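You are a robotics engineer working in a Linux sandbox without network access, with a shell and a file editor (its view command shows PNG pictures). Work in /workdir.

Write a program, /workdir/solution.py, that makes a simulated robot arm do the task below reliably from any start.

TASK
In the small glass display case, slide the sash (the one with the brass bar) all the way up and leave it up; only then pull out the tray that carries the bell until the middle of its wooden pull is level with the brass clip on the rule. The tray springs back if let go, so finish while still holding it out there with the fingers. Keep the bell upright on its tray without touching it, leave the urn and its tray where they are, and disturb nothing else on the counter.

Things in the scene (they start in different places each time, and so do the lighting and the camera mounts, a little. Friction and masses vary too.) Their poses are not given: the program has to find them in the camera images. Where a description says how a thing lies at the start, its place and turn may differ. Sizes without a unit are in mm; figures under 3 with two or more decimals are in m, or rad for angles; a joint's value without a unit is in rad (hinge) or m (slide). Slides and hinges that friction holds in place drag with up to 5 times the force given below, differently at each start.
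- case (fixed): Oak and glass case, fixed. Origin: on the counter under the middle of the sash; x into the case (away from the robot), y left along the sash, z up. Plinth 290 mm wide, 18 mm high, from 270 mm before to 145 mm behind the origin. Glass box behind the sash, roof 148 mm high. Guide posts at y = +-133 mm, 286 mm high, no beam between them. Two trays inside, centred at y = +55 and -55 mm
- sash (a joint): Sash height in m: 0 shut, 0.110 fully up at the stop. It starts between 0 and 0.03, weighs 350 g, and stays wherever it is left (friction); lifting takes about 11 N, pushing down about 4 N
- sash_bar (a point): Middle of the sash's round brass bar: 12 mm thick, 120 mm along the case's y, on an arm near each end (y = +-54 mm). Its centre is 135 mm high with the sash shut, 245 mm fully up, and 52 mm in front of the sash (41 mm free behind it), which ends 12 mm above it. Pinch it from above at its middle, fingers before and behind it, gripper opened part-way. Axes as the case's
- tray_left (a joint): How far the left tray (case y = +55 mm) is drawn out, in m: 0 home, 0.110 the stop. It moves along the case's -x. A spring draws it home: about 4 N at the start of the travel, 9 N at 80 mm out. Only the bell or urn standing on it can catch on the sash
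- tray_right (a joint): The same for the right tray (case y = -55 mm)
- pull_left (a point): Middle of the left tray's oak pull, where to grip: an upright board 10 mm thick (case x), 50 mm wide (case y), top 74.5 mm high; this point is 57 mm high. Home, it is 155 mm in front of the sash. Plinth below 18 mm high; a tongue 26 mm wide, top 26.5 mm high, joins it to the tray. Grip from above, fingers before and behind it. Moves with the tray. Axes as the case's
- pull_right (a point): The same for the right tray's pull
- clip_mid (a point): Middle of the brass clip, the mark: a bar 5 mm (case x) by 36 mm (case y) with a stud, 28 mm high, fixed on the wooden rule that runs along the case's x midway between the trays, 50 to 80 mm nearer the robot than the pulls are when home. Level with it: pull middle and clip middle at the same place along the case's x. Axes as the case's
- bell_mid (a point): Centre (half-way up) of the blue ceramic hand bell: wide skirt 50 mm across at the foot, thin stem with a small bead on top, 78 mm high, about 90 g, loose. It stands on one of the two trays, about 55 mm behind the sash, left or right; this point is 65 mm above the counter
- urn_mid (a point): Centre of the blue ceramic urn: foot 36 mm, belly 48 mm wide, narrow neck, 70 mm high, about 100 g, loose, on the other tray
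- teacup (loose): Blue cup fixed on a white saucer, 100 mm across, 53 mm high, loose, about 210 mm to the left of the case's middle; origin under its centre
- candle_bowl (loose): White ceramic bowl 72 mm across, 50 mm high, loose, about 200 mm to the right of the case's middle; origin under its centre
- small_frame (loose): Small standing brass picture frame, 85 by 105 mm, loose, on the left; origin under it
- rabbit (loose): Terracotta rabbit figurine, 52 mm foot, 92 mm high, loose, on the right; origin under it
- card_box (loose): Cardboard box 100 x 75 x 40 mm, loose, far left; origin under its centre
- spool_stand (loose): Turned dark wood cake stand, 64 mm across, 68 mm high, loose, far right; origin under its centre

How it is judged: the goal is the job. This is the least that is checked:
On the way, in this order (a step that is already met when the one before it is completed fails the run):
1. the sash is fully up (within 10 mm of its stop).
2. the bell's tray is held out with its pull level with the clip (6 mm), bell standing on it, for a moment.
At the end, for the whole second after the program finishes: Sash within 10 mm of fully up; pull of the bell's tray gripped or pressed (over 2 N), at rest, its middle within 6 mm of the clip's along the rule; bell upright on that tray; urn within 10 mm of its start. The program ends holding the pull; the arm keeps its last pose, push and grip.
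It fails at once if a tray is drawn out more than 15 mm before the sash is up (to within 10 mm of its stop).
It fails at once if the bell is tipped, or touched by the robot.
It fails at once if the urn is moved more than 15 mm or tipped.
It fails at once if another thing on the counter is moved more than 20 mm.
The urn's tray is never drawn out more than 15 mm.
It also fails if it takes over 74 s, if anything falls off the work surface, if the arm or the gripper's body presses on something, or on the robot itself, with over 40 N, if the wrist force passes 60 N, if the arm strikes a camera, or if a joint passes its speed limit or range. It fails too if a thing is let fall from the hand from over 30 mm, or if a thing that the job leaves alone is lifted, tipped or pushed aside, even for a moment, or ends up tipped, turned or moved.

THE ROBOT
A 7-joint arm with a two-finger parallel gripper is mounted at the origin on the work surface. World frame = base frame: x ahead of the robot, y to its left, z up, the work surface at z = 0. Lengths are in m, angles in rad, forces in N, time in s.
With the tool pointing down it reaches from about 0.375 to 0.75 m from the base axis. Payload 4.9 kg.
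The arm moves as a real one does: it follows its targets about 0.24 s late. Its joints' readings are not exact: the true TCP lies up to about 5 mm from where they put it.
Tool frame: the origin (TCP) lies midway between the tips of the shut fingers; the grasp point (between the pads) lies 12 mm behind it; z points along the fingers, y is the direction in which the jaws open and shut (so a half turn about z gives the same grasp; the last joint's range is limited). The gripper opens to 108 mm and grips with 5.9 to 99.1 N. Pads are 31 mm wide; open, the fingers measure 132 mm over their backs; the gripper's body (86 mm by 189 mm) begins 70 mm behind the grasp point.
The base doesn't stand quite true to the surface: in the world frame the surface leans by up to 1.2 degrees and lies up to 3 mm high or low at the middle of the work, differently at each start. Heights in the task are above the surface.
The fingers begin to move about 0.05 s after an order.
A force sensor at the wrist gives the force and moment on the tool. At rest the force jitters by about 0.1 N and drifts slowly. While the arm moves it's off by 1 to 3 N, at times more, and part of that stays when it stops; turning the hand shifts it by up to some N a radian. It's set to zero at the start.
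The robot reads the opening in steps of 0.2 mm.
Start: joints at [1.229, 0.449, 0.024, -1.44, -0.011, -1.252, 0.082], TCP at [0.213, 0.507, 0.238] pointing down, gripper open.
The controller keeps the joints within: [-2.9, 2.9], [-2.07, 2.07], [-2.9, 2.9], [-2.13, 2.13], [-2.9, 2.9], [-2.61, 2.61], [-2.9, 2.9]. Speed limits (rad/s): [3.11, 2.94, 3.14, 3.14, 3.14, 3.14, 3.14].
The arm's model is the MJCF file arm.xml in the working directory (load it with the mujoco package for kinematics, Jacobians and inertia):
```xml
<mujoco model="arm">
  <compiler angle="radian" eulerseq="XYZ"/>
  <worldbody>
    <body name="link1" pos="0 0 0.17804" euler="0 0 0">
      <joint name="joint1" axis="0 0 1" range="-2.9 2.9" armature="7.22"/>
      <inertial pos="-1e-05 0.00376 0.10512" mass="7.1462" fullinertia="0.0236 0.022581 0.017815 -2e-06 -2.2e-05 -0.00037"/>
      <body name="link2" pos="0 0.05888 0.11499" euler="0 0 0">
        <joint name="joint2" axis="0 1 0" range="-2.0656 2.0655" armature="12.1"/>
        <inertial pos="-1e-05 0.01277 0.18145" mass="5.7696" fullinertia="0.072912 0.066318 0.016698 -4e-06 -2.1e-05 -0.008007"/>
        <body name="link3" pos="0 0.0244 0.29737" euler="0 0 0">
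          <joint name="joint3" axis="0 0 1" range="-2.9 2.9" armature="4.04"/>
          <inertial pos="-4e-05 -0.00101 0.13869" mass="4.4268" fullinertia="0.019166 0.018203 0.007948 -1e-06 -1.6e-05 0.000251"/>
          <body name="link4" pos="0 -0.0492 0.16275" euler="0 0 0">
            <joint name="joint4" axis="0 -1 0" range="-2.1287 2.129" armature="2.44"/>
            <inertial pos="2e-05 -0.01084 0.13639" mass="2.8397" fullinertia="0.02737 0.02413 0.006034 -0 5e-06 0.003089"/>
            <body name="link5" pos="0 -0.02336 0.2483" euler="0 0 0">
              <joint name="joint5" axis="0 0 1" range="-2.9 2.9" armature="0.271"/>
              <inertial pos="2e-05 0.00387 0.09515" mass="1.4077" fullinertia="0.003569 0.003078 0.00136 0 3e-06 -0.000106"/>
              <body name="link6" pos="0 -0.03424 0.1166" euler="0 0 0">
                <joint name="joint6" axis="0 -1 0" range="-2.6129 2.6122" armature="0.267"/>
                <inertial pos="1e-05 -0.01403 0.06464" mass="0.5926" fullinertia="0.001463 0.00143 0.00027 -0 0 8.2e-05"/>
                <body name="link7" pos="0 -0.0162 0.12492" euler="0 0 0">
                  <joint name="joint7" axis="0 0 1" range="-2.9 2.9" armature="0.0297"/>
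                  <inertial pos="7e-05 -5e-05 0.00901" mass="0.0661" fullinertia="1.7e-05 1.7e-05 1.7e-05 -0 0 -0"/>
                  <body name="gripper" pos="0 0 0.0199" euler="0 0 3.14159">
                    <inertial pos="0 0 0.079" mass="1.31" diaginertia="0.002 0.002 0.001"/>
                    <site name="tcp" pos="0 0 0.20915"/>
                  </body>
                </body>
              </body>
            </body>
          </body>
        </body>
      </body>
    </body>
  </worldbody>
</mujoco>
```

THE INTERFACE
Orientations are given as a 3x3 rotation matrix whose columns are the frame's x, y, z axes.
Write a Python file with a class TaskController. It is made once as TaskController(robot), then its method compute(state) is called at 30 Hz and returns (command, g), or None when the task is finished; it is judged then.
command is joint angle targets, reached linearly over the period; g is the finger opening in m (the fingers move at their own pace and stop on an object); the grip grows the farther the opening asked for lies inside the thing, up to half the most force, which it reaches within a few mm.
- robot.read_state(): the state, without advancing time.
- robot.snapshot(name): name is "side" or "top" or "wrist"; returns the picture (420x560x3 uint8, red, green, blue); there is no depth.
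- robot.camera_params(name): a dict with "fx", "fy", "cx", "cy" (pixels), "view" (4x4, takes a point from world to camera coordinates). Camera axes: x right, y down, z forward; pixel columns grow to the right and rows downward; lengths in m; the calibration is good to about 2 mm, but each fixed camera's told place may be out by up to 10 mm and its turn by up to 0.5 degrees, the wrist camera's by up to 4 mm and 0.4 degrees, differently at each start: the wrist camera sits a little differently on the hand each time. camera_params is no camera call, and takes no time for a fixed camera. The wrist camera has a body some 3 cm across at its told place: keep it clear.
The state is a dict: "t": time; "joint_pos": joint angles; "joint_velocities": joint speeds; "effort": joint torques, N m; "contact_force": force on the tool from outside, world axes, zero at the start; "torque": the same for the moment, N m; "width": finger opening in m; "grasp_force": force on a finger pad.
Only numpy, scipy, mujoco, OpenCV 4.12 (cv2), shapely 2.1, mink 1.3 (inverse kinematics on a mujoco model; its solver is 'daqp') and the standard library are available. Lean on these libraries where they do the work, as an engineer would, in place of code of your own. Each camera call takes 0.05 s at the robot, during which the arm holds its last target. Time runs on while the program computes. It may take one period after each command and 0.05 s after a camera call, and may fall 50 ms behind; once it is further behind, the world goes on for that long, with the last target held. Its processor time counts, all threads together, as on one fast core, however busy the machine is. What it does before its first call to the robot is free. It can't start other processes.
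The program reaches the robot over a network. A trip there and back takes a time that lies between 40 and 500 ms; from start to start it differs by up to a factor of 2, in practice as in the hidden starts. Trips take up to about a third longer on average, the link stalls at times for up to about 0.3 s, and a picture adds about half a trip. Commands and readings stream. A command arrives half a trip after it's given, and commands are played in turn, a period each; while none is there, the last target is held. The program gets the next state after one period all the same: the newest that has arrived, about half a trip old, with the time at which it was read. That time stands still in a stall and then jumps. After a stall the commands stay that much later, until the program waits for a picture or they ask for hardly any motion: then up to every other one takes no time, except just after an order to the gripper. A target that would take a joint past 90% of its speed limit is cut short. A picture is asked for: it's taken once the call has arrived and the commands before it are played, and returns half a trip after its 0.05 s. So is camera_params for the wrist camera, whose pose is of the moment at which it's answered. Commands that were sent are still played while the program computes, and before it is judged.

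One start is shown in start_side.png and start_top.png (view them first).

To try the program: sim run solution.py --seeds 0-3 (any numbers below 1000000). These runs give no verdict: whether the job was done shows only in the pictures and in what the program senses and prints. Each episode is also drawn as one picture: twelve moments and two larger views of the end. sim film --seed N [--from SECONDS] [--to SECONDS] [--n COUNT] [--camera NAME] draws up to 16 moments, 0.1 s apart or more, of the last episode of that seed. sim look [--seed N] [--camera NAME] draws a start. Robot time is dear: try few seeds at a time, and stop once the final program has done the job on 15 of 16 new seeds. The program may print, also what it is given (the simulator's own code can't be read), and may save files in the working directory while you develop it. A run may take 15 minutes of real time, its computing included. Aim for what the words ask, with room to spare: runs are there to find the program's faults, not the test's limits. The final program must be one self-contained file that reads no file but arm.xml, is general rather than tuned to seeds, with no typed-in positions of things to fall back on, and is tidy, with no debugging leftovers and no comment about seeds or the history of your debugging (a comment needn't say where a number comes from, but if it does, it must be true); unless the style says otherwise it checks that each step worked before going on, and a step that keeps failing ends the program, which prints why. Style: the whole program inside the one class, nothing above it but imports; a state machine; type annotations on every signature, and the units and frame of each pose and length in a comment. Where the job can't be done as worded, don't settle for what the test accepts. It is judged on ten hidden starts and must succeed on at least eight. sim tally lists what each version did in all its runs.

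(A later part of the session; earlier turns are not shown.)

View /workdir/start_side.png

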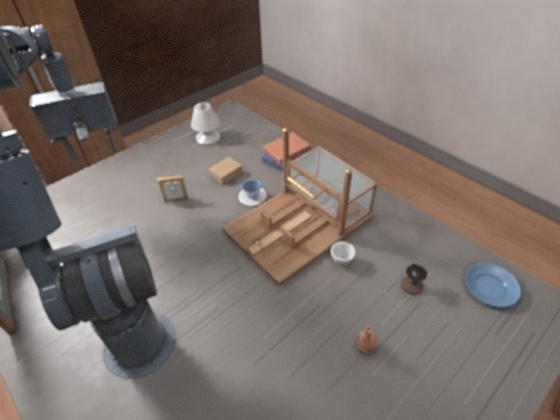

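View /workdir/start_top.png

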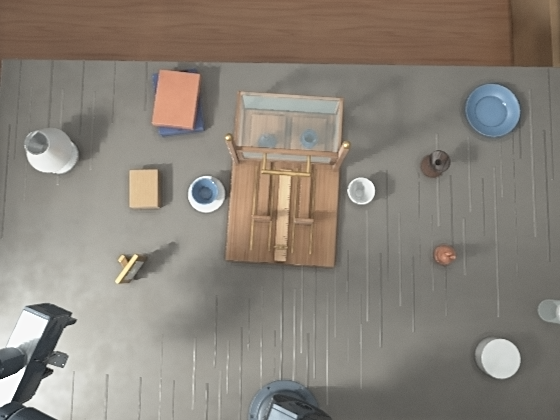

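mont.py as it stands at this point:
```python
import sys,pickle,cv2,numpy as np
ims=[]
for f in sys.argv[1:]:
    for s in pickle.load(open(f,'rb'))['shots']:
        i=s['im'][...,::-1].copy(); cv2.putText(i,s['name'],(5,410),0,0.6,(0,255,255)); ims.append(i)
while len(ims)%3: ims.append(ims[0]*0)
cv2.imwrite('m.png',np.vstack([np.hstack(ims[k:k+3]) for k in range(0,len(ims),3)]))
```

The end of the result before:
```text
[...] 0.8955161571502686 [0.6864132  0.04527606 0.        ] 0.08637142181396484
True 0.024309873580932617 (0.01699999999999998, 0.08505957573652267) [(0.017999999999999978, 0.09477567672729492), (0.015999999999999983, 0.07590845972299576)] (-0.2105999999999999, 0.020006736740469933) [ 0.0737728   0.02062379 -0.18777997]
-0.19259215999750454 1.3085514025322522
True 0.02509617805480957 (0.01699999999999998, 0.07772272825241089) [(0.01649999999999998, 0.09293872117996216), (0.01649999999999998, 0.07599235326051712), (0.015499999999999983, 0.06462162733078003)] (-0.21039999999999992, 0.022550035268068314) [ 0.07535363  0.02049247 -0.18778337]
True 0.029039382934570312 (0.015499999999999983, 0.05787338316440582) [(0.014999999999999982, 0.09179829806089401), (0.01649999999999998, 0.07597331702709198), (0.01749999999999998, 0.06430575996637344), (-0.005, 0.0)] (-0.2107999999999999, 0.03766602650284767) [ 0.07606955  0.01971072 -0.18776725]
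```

```bash
cd /workdir; cat solution.py wrap.txt > dev.py; sim run dev.py --seeds 0-1
python -c "import matplotlib" ; cat > plot.py <<'E'
import sys,pickle,numpy as np
np.set_printoptions(precision=1,suppress=True,linewidth=200)
D=pickle.load(open(sys.argv[1],'rb'));L=D['log'];C=D['case'];R=C[:3,:3]
a,b,st=float(sys.argv[2]),float(sys.argv[3]),int(sys.argv[4])
for r in L[(L[:,0]>a)&(L[:,0]<b)][::st]:
    print('%.2f'%r[0],(r[1:4]-C[:3,3])@R*1e3,(r[4:7]-C[:3,3])@R*1e3,'F',r[7:10]@R,'w %.1f g %.1f o %.1f'%(r[10]*1e3,r[11],r[12]*1e3))
E
```

```text
seed 0: ran (42.27 s, 0.12 s of it while the program computed)
  peaks (forces smoothed over 0.04 s; joint_speed as a share of its limit): {'wrist_N': 22.67, 'joint_speed': 0.76}
  printed:
    > find_case 0.0
    > survey 1.2
    The bell is on the right (lead 0.83).
    The sash starts at 17.0 mm.
    > grip_bar 11.1
    > raise_sash 17.5
    > check_sash 25.7
    The sash is up: 110.5 mm.
    > grip_pull 27.4
    > draw_tray 35.1
    > draw_tray 37.6
    > draw_tray 39.2
    Giving up: the pull is -2.1 mm from the clip.
    d/r_2678.pkl
seed 1: ran (41.04 s, 0.12 s of it while the program computed)
  peaks (forces smoothed over 0.04 s; joint_speed as a share of its limit): {'wrist_N': 19.19, 'joint_speed': 0.76}
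  printed:
    > find_case 0.0
    > survey 1.2
    The bell is on the left (lead 0.87).
    The sash starts at 16.0 mm.
    > grip_bar 9.6
    > raise_sash 15.9
    > check_sash 24.2
    The sash is up: 111.5 mm.
    > grip_pull 25.8
    > draw_tray 33.4
    > draw_tray 36.4
    > draw_tray 38.0
    Giving up: the pull is -1.8 mm from the clip.
    d/r_24331.pkl
seed 0 drawn, picture: /workdir/pics/film_6_0.png
seed 1 drawn, picture: /workdir/pics/film_6_1.png
2 run
Traceback (most recent call last):
  File "<string>", line 1, in <module>
    import matplotlib
ModuleNotFoundError: No module named 'matplotlib'
```

```bash
cd /workdir; python plot.py d/r_2678.pkl 12.5 43 6; python mont.py d/r_*.pkl
```

View /workdir/m.png

View /workdir/pics/film_6_0.png

```text
12.51 [-51.6   1.  184.1] [-51.    0.5 183. ] F [-0.7  0.4 -0.1] w 40.0 g 0.0 o 40.0
12.68 [-51.2   0.8 183.5] [-51.    0.5 182.9] F [-0.7  0.2 -0.2] w 40.0 g 0.0 o 40.0
12.91 [-51.1   0.7 183.1] [-51.    0.5 178.7] F [-0.6  0.2 -0. ] w 40.0 g 0.0 o 40.0
13.07 [-51.    0.6 182.9] [-51.1   0.5 166.8] F [-0.4  0.3 -0. ] w 40.0 g 0.0 o 40.0
13.30 [-50.7   0.7 179.5] [-51.1   0.4 151.8] F [-0.5 -0.3 -0.1] w 40.0 g 0.0 o 40.0
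13.51 [-50.9   0.5 168.5] [-51.2   0.4 141. ] F [-1.   0.5  0.3] w 40.0 g 0.0 o 40.0
13.71 [-51.1   0.3 155.6] [-51.2   0.4 138. ] F [-0.8 -0.1 -0.1] w 40.0 g 0.0 o 40.0
13.89 [-51.2   0.2 145.2] [-51.2   0.4 138. ] F [-1.   0.4 -0.1] w 40.0 g 0.0 o 40.0
14.11 [-51.1   0.1 139.3] [-51.2   0.4 138. ] F [-0.9  0.3  0.1] w 40.0 g 0.0 o 40.0
14.28 [-51.1   0.3 138.5] [-51.2   0.4 138. ] F [-1.   0.1  0.1] w 40.0 g 0.0 o 38.2
14.50 [-51.1   0.4 138.1] [-51.2   0.4 138. ] F [-0.9  0.1  0.2] w 40.0 g 0.0 o 27.2
14.70 [-51.2   0.4 138. ] [-51.2   0.4 138. ] F [-0.8 -0.1  0.2] w 32.2 g 0.0 o 18.0
14.89 [-51.2   0.4 138. ] [-51.2   0.4 138. ] F [-0.9 -0.   0.3] w 22.9 g 0.0 o 15.1
15.11 [-51.2   0.4 138. ] [-51.2   0.4 138. ] F [-0.8 -0.  -0. ] w 16.6 g 0.0 o 12.2
15.30 [-51.2   0.4 138. ] [-51.2   0.4 138. ] F [-0.8 -0.1  0.1] w 14.0 g 0.0 o 9.2
15.48 [-51.2   0.4 138. ] [-51.2   0.4 138. ] F [-0.9 -0.2  0.4] w 11.5 g 22.4 o 6.3
15.71 [-51.2   0.4 138. ] [-51.2   0.4 138. ] F [-0.9  0.1  0.2] w 11.2 g 49.5 o 3.4
15.90 [-51.2   0.4 138. ] [-51.2   0.4 138. ] F [-0.8  0.   0.1] w 11.2 g 49.5 o 0.5
16.10 [-51.2   0.4 138. ] [-51.2   0.4 138. ] F [-0.7  0.1  0.3] w 11.2 g 49.6 o 0.0
16.31 [-51.2   0.4 138. ] [-51.2   0.4 138. ] F [-0.9 -0.1  0.1] w 11.2 g 49.6 o 0.0
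16.48 [-51.2   0.4 138. ] [-51.2   0.4 138. ] F [-0.8 -0.   0.1] w 11.2 g 49.5 o 0.0
16.71 [-51.2   0.4 138. ] [-51.2   0.4 138. ] F [-0.8  0.1  0.2] w 11.2 g 49.6 o 0.0
16.88 [-51.2   0.4 138. ] [-51.2   0.4 138. ] F [-0.8  0.   0.1] w 11.2 g 49.6 o 0.0
17.10 [-51.2   0.4 138. ] [-51.2   0.4 138. ] F [-0.8  0.1  0.2] w 11.2 g 49.6 o 0.0
17.29 [-51.2   0.4 138. ] [-51.2   0.4 138. ] F [-0.9 -0.1  0.1] w 11.2 g 49.6 o 0.0
17.49 [-51.2   0.4 138. ] [-51.2   0.4 138. ] F [-0.9 -0.   0.1] w 11.2 g 49.6 o 0.0
17.71 [-51.2   0.4 138. ] [-51.2   0.4 139.3] F [-1.  -0.1  0. ] w 11.2 g 49.6 o 0.0
17.90 [-51.2   0.4 138. ] [-51.2   0.4 144.1] F [-1.   0.1  0.1] w 11.2 g 49.6 o 0.0
18.08 [-51.2   0.4 138. ] [-51.1   0.4 153. ] F [ 1.6  0.5 -4.5] w 11.2 g 49.5 o 0.0
18.30 [-51.2   0.4 140.1] [-51.1   0.5 165.6] F [  6.8  -0.7 -15.9] w 11.2 g 49.6 o 0.0
18.46 [-51.2   0.4 145.8] [-51.    0.5 180.2] F [  6.6  -1.6 -15.8] w 11.2 g 49.6 o 0.0
18.69 [-51.2   0.4 157.2] [-50.9   0.6 195. ] F [  6.   -2.2 -16.1] w 11.2 g 49.5 o 0.0
18.89 [-51.1   0.4 167.9] [-50.9   0.6 208. ] F [  7.4  -3.1 -16.1] w 11.2 g 49.5 o 0.0
19.11 [-51.1   0.4 183.2] [-50.8   0.6 217.6] F [  6.1  -3.2 -16. ] w 11.2 g 49.6 o 0.0
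19.31 [-51.    0.4 197.1] [-50.8   0.7 223.1] F [  5.2  -3.9 -16.3] w 11.2 g 49.6 o 0.0
19.51 [-51.    0.4 208.7] [-50.8   0.7 224.9] F [  5.9  -3.7 -15.7] w 11.2 g 49.6 o 0.0
19.71 [-51.    0.4 216.7] [-50.8   0.7 225.3] F [  5.5  -3.9 -15.3] w 11.2 g 49.6 o 0.0
19.90 [-51.    0.4 220.6] [-50.8   0.7 225.9] F [  5.3  -3.8 -15.6] w 11.2 g 49.6 o 0.0
20.09 [-51.    0.4 222. ] [-50.8   0.7 226.5] F [  5.8  -3.3 -15.6] w 11.2 g 49.5 o 0.0
20.30 [-51.    0.4 222.8] [-50.8   0.7 227.1] F [  5.7  -3.5 -15.5] w 11.2 g 49.6 o 0.0
20.49 [-51.    0.4 223.4] [-50.8   0.7 227.7] F [  5.9  -3.7 -15.8] w 11.2 g 49.6 o 0.0
20.70 [-51.    0.4 224.1] [-50.8   0.7 228.3] F [  6.2  -3.5 -15.9] w 11.2 g 49.6 o 0.0
20.91 [-51.    0.4 224.7] [-50.8   0.7 228.9] F [  5.9  -3.7 -15.8] w 11.2 g 49.6 o 0.0
21.10 [-51.    0.4 225.2] [-50.8   0.7 229.5] F [  5.8  -3.6 -15.6] w 11.2 g 49.6 o 0.0
21.31 [-50.9   0.4 225.9] [-50.8   0.7 230.1] F [  5.5  -3.6 -15.7] w 11.2 g 49.6 o 0.0
21.50 [-51.    0.4 226.4] [-50.8   0.7 230.7] F [  5.7  -3.4 -15.7] w 11.2 g 49.6 o 0.0
21.69 [-50.9   0.4 227. ] [-50.8   0.7 231.3] F [  5.7  -3.4 -15.8] w 11.2 g 49.6 o 0.0
21.90 [-50.9   0.4 227.6] [-50.8   0.7 231.9] F [  5.8  -3.4 -15.6] w 11.2 g 49.6 o 0.0
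22.07 [-50.9   0.4 228.2] [-50.8   0.7 232.5] F [  5.7  -3.5 -15.6] w 11.2 g 49.6 o 0.0
22.15 [-50.9   0.4 228.4] [-50.8   0.7 233.1] F [  5.6  -3.5 -15.8] w 11.2 g 49.6 o 0.0
22.51 [-50.9   0.4 229.4] [-50.8   0.7 233.7] F [  5.6  -3.2 -15.6] w 11.2 g 49.6 o 0.0
22.71 [-50.9   0.4 229.7] [-50.8   0.7 234.3] F [  5.9  -3.5 -15.8] w 11.2 g 49.6 o 0.0
22.91 [-50.9   0.4 230.3] [-50.8   0.7 234.9] F [  5.6  -3.2 -15.6] w 11.2 g 49.6 o 0.0
23.11 [-50.9   0.4 230.9] [-50.8   0.7 235.2] F [  5.8  -4.  -15.5] w 11.2 g 49.6 o 0.0
23.30 [-50.9   0.4 231.4] [-50.8   0.7 235.2] F [  5.6  -3.7 -15.6] w 11.2 g 49.6 o 0.0
23.51 [-50.9   0.4 231.9] [-50.8   0.7 235.2] F [  6.2  -3.7 -18.5] w 11.2 g 49.6 o 0.0
23.70 [-50.9   0.4 231.9] [-50.8   0.7 235.2] F [  6.7  -3.3 -20.4] w 11.2 g 49.6 o 0.0
23.90 [-50.9   0.3 231.9] [-50.8   0.7 235.2] F [  6.8  -3.2 -21. ] w 11.2 g 49.6 o 0.0
24.06 [-50.9   0.4 231.9] [-50.8   0.7 235.2] F [  6.8  -3.3 -21.2] w 11.2 g 49.6 o 3.8
24.30 [-50.9   0.3 231.9] [-50.8   0.7 235.2] F [  6.9  -3.4 -21.2] w 11.2 g 49.6 o 15.2
24.49 [-50.9   0.3 231.9] [-50.8   0.7 235.2] F [  6.9  -3.3 -21.2] w 11.2 g 49.6 o 26.7
24.71 [-51.3   0.4 232.5] [-50.8   0.7 235.2] F [-1.1  0.8  0. ] w 12.8 g 0.0 o 38.1
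24.88 [-51.    0.5 235.2] [-50.8   0.7 235.2] F [-0.9  0.1 -0. ] w 21.9 g 0.0 o 40.0
25.07 [-51.    0.5 235.3] [-50.8   0.7 235.5] F [-0.9  0.2 -0.2] w 32.2 g 0.0 o 40.0
25.28 [-51.    0.7 235.3] [-50.7   0.8 249.4] F [-0.9 -0.  -0.2] w 39.9 g 0.0 o 40.0
25.49 [-51.    0.8 235.3] [-50.6   0.8 274.7] F [-0.8  0.3 -0.3] w 40.0 g 0.0 o 40.0
25.68 [-51.1   0.8 236.1] [-50.5   0.9 285.1] F [-0.9  0.1 -0.5] w 40.0 g 0.0 o 40.0
25.78 [-51.1   0.8 240.5] [-60.4   0.9 286.6] F [-0.9  0.4 -0.5] w 40.0 g 0.0 o 40.0
26.10 [-50.2   1.1 272.4] [-109.3    1.   293.5] F [-0.4 -0.1  1.1] w 40.0 g 0.0 o 40.0
26.30 [-51.1   0.8 282.4] [-153.     1.1  299.6] F [-0.1  0.3 -0.9] w 40.0 g 0.0 o 40.0
26.48 [-67.3   0.1 285.3] [-158.5    1.1  300.4] F [0.6 0.1 0.1] w 40.0 g 0.0 o 40.0
26.71 [-116.9    1.   295.4] [-158.5    1.1  300.4] F [-1.4  0.2 -0.1] w 40.0 g 0.0 o 40.0
26.86 [-144.     1.4  301. ] [-158.5    1.1  300.4] F [-2.8 -0.1  0.1] w 40.0 g 0.0 o 40.0
27.55 [-158.3    1.1  300.2] [-159.1   -0.3  295.5] F [-0.5  0.4 -0. ] w 40.0 g 0.0 o 60.0
27.75 [-158.4    1.1  300.3] [-164.4  -13.8  249.6] F [-0.6  0.3  0.1] w 46.2 g 0.0 o 60.0
27.96 [-159.    -0.1  293.5] [-173.4  -36.2  173.3] F [-0.5  0.3  1.3] w 59.8 g 0.0 o 60.0
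28.12 [-161.5   -8.4  264.8] [-179.7  -52.   119.5] F [-0.7  1.3  2. ] w 60.1 g 0.0 o 60.0
28.36 [-169.3  -30.3  190.5] [-180.8  -54.6  110.5] F [-1.5  0.2  0.4] w 60.1 g 0.0 o 60.0
28.42 [-171.8  -36.1  171.4] [-180.8  -54.6  110.5] F [-1.9 -0.6  0. ] w 60.1 g 0.0 o 60.0
28.76 [-180.2  -53.4  115.4] [-180.8  -54.6  110.5] F [-0.9  0.3 -0. ] w 60.1 g 0.0 o 60.0
29.23 [-180.6  -54.4  110.9] [-180.5  -54.6  110. ] F [-0.9 -0.3 -0. ] w 60.1 g 0.0 o 60.0
29.46 [-180.7  -54.5  110.6] [-177.2  -54.7  103. ] F [-0.8  0.  -0.1] w 60.1 g 0.0 o 60.0
29.66 [-180.5  -54.5  110.2] [-172.4  -54.9   93. ] F [-0.6 -0.1 -0. ] w 60.1 g 0.0 o 60.0
29.83 [-179.   -54.7  106.1] [-171.  -55.   90.] F [-0.8  0.6  0.3] w 60.1 g 0.0 o 60.0
30.06 [-174.4  -55.    95.9] [-171.  -55.   90.] F [-0.6 -0.3  0. ] w 60.1 g 0.0 o 60.0
30.15 [-173.   -55.1   92.8] [-171.  -55.   90.] F [-0.8  0.2  0.2] w 60.1 g 0.0 o 60.0
30.45 [-171.1  -55.    90.4] [-171.   -55.    89.9] F [-0.5  0.2  0. ] w 60.1 g 0.0 o 60.0
30.63 [-171.   -54.9   90.2] [-171.   -55.    85.7] F [-0.5  0.1  0.1] w 60.1 g 0.0 o 60.0
30.83 [-170.9  -54.9   90. ] [-171.   -55.    73.8] F [-0.4  0.3  0.4] w 60.1 g 0.0 o 60.0
31.05 [-170.2  -54.7   87.1] [-171.   -55.    58.8] F [-0.6  0.1  0.2] w 60.1 g 0.0 o 60.0
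31.23 [-170.7  -55.    78.2] [-171.  -55.   48.] F [-0.4  0.5 -0. ] w 60.1 g 0.0 o 60.0
31.44 [-170.9  -55.2   63.7] [-171.  -55.   45.] F [-0.8 -0.1  0.4] w 60.1 g 0.0 o 60.0
31.63 [-171.1  -55.4   52.2] [-171.  -55.   45.] F [-0.9  0.4  0.4] w 60.1 g 0.0 o 60.0
31.81 [-171.1  -55.2   46.9] [-171.  -55.   45.] F [-0.7  0.2  0.3] w 60.1 g 0.0 o 60.0
32.04 [-170.9  -55.    45.5] [-171.  -55.   45.] F [-0.4  0.4  0.2] w 60.1 g 0.0 o 60.0
32.21 [-170.9  -54.9   45.2] [-171.  -55.   45.] F [-0.5  0.2  0.3] w 60.1 g 0.0 o 54.1
32.46 [-171.   -55.    45.1] [-171.  -55.   45.] F [-0.6  0.3  0.3] w 56.8 g 0.0 o 48.2
32.65 [-171.  -55.   45.] [-171.  -55.   45.] F [-0.5  0.1  0.3] w 51.3 g 0.0 o 42.3
32.86 [-171.  -55.   45.] [-171.  -55.   45.] F [-0.6  0.2  0.3] w 45.3 g 0.0 o 36.4
33.06 [-170.3  -54.9   45. ] [-171.  -55.   45.] F [ 3.3 -2.7 -0.7] w 39.4 g 2.0 o 30.5
33.23 [-170.3  -54.9   45. ] [-171.  -55.   45.] F [ 3.5 -2.9  0.2] w 34.5 g 2.1 o 24.6
33.42 [-170.2  -54.9   45. ] [-171.  -55.   45.] F [ 3.7 -2.6  1.2] w 28.5 g 2.2 o 18.7
33.64 [-170.1  -54.9   45. ] [-171.  -55.   45.] F [ 4.6 -2.5  1.9] w 22.2 g 2.4 o 12.8
33.83 [-170.1  -54.9   45. ] [-171.  -55.   45.] F [ 4.1 -2.5  3.1] w 16.8 g 2.4 o 6.9
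34.05 [-170.   -54.9   45. ] [-171.  -55.   45.] F [ 4.5 -2.7  4. ] w 10.3 g 2.5 o 1.0
34.25 [-170.1  -54.9   45. ] [-171.  -55.   45.] F [ 4.1 -2.6  4.4] w 9.9 g 49.5 o 0.0
34.39 [-170.1  -54.9   45. ] [-171.  -55.   45.] F [ 4.1 -2.5  4.4] w 9.9 g 49.5 o 0.0
34.65 [-170.1  -54.9   45. ] [-171.  -55.   45.] F [ 4.1 -2.6  4.5] w 9.9 g 49.5 o 0.0
34.85 [-170.1  -54.9   45. ] [-171.  -55.   45.] F [ 4.2 -2.5  4.3] w 9.9 g 49.5 o 0.0
35.06 [-170.1  -54.9   45. ] [-171.  -55.   45.] F [ 4.1 -2.5  4.5] w 9.9 g 49.5 o 0.0
35.23 [-170.1  -54.9   45. ] [-171.4  -55.    45. ] F [ 4.2 -2.4  4.5] w 9.9 g 49.5 o 0.0
35.46 [-170.1  -54.9   45. ] [-174.4  -55.    45. ] F [ 4.  -2.5  4.5] w 9.9 g 49.5 o 0.0
35.62 [-170.1  -54.9   45. ] [-181.  -55.   45.] F [ 4.1 -2.6  4.4] w 9.9 g 49.5 o 0.0
35.86 [-172.1  -54.9   45. ] [-189.9  -55.    45. ] F [ 4.2 -1.6  8.2] w 9.9 g 49.5 o 0.0
36.02 [-176.4  -54.9   45. ] [-199.  -55.   45.] F [ 5.4 -2.2  9. ] w 9.9 g 49.5 o 0.0
36.24 [-184.8  -54.9   45.1] [-206.1  -55.    45. ] F [ 5.6 -2.4  7.1] w 9.9 g 49.5 o 0.0
36.46 [-194.3  -54.9   45.1] [-209.7  -55.    45. ] F [ 6.  -2.5  6.6] w 9.9 g 49.5 o 0.0
36.66 [-201.7  -54.9   45.2] [-210.4  -55.    45. ] F [ 6.  -2.7  5.9] w 9.9 g 49.5 o 0.0
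36.86 [-206.2  -54.9   45.2] [-210.4  -55.    45. ] F [ 6.7 -2.8  6.3] w 9.9 g 49.5 o 0.0
37.05 [-207.8  -54.9   45.2] [-210.4  -55.    45. ] F [ 7.  -2.7  6.4] w 9.9 g 49.5 o 0.0
37.62 [-208.1  -54.9   45.2] [-210.4  -55.    45. ] F [ 7.1 -2.7  7.2] w 9.9 g 49.5 o 0.0
37.83 [-208.1  -54.9   45.2] [-210.3  -55.    45. ] F [ 7.1 -2.7  7. ] w 9.9 g 49.5 o 0.0
38.02 [-208.1  -54.9   45.2] [-210.2  -55.    45. ] F [ 7.  -2.8  7.2] w 9.9 g 49.5 o 0.0
38.19 [-208.1  -54.9   45.2] [-210.2  -55.    45. ] F [ 7.1 -2.8  7.2] w 9.9 g 49.5 o 0.0
38.42 [-208.1  -54.9   45.2] [-210.2  -55.    45. ] F [ 7.1 -2.8  7.3] w 9.9 g 49.5 o 0.0
38.62 [-208.1  -54.9   45.2] [-210.2  -55.    45. ] F [ 7.  -2.7  7.3] w 9.9 g 49.5 o 0.0
39.22 [-208.1  -54.9   45.2] [-210.2  -55.    45. ] F [ 7.  -2.7  7.2] w 9.9 g 49.5 o 0.0
39.42 [-208.1  -54.9   45.2] [-210.2  -55.    45. ] F [ 7.  -2.7  7.3] w 9.9 g 49.5 o 0.0
39.60 [-208.1  -54.9   45.2] [-210.2  -55.    45. ] F [ 7.  -2.6  7.2] w 9.9 g 49.5 o 0.0
39.83 [-208.1  -54.9   45.2] [-210.2  -55.    45. ] F [ 7.1 -2.6  7.2] w 9.9 g 49.5 o 0.0
40.03 [-208.1  -54.9   45.2] [-210.2  -55.    45. ] F [ 7.  -2.6  7.1] w 9.9 g 49.5 o 0.0
40.23 [-208.1  -54.9   45.2] [-210.2  -55.    45. ] F [ 7.1 -2.6  7.2] w 9.9 g 49.5 o 0.0
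40.42 [-208.1  -54.9   45.2] [-210.2  -55.    45. ] F [ 7.  -2.6  7.2] w 9.9 g 49.5 o 0.0
```

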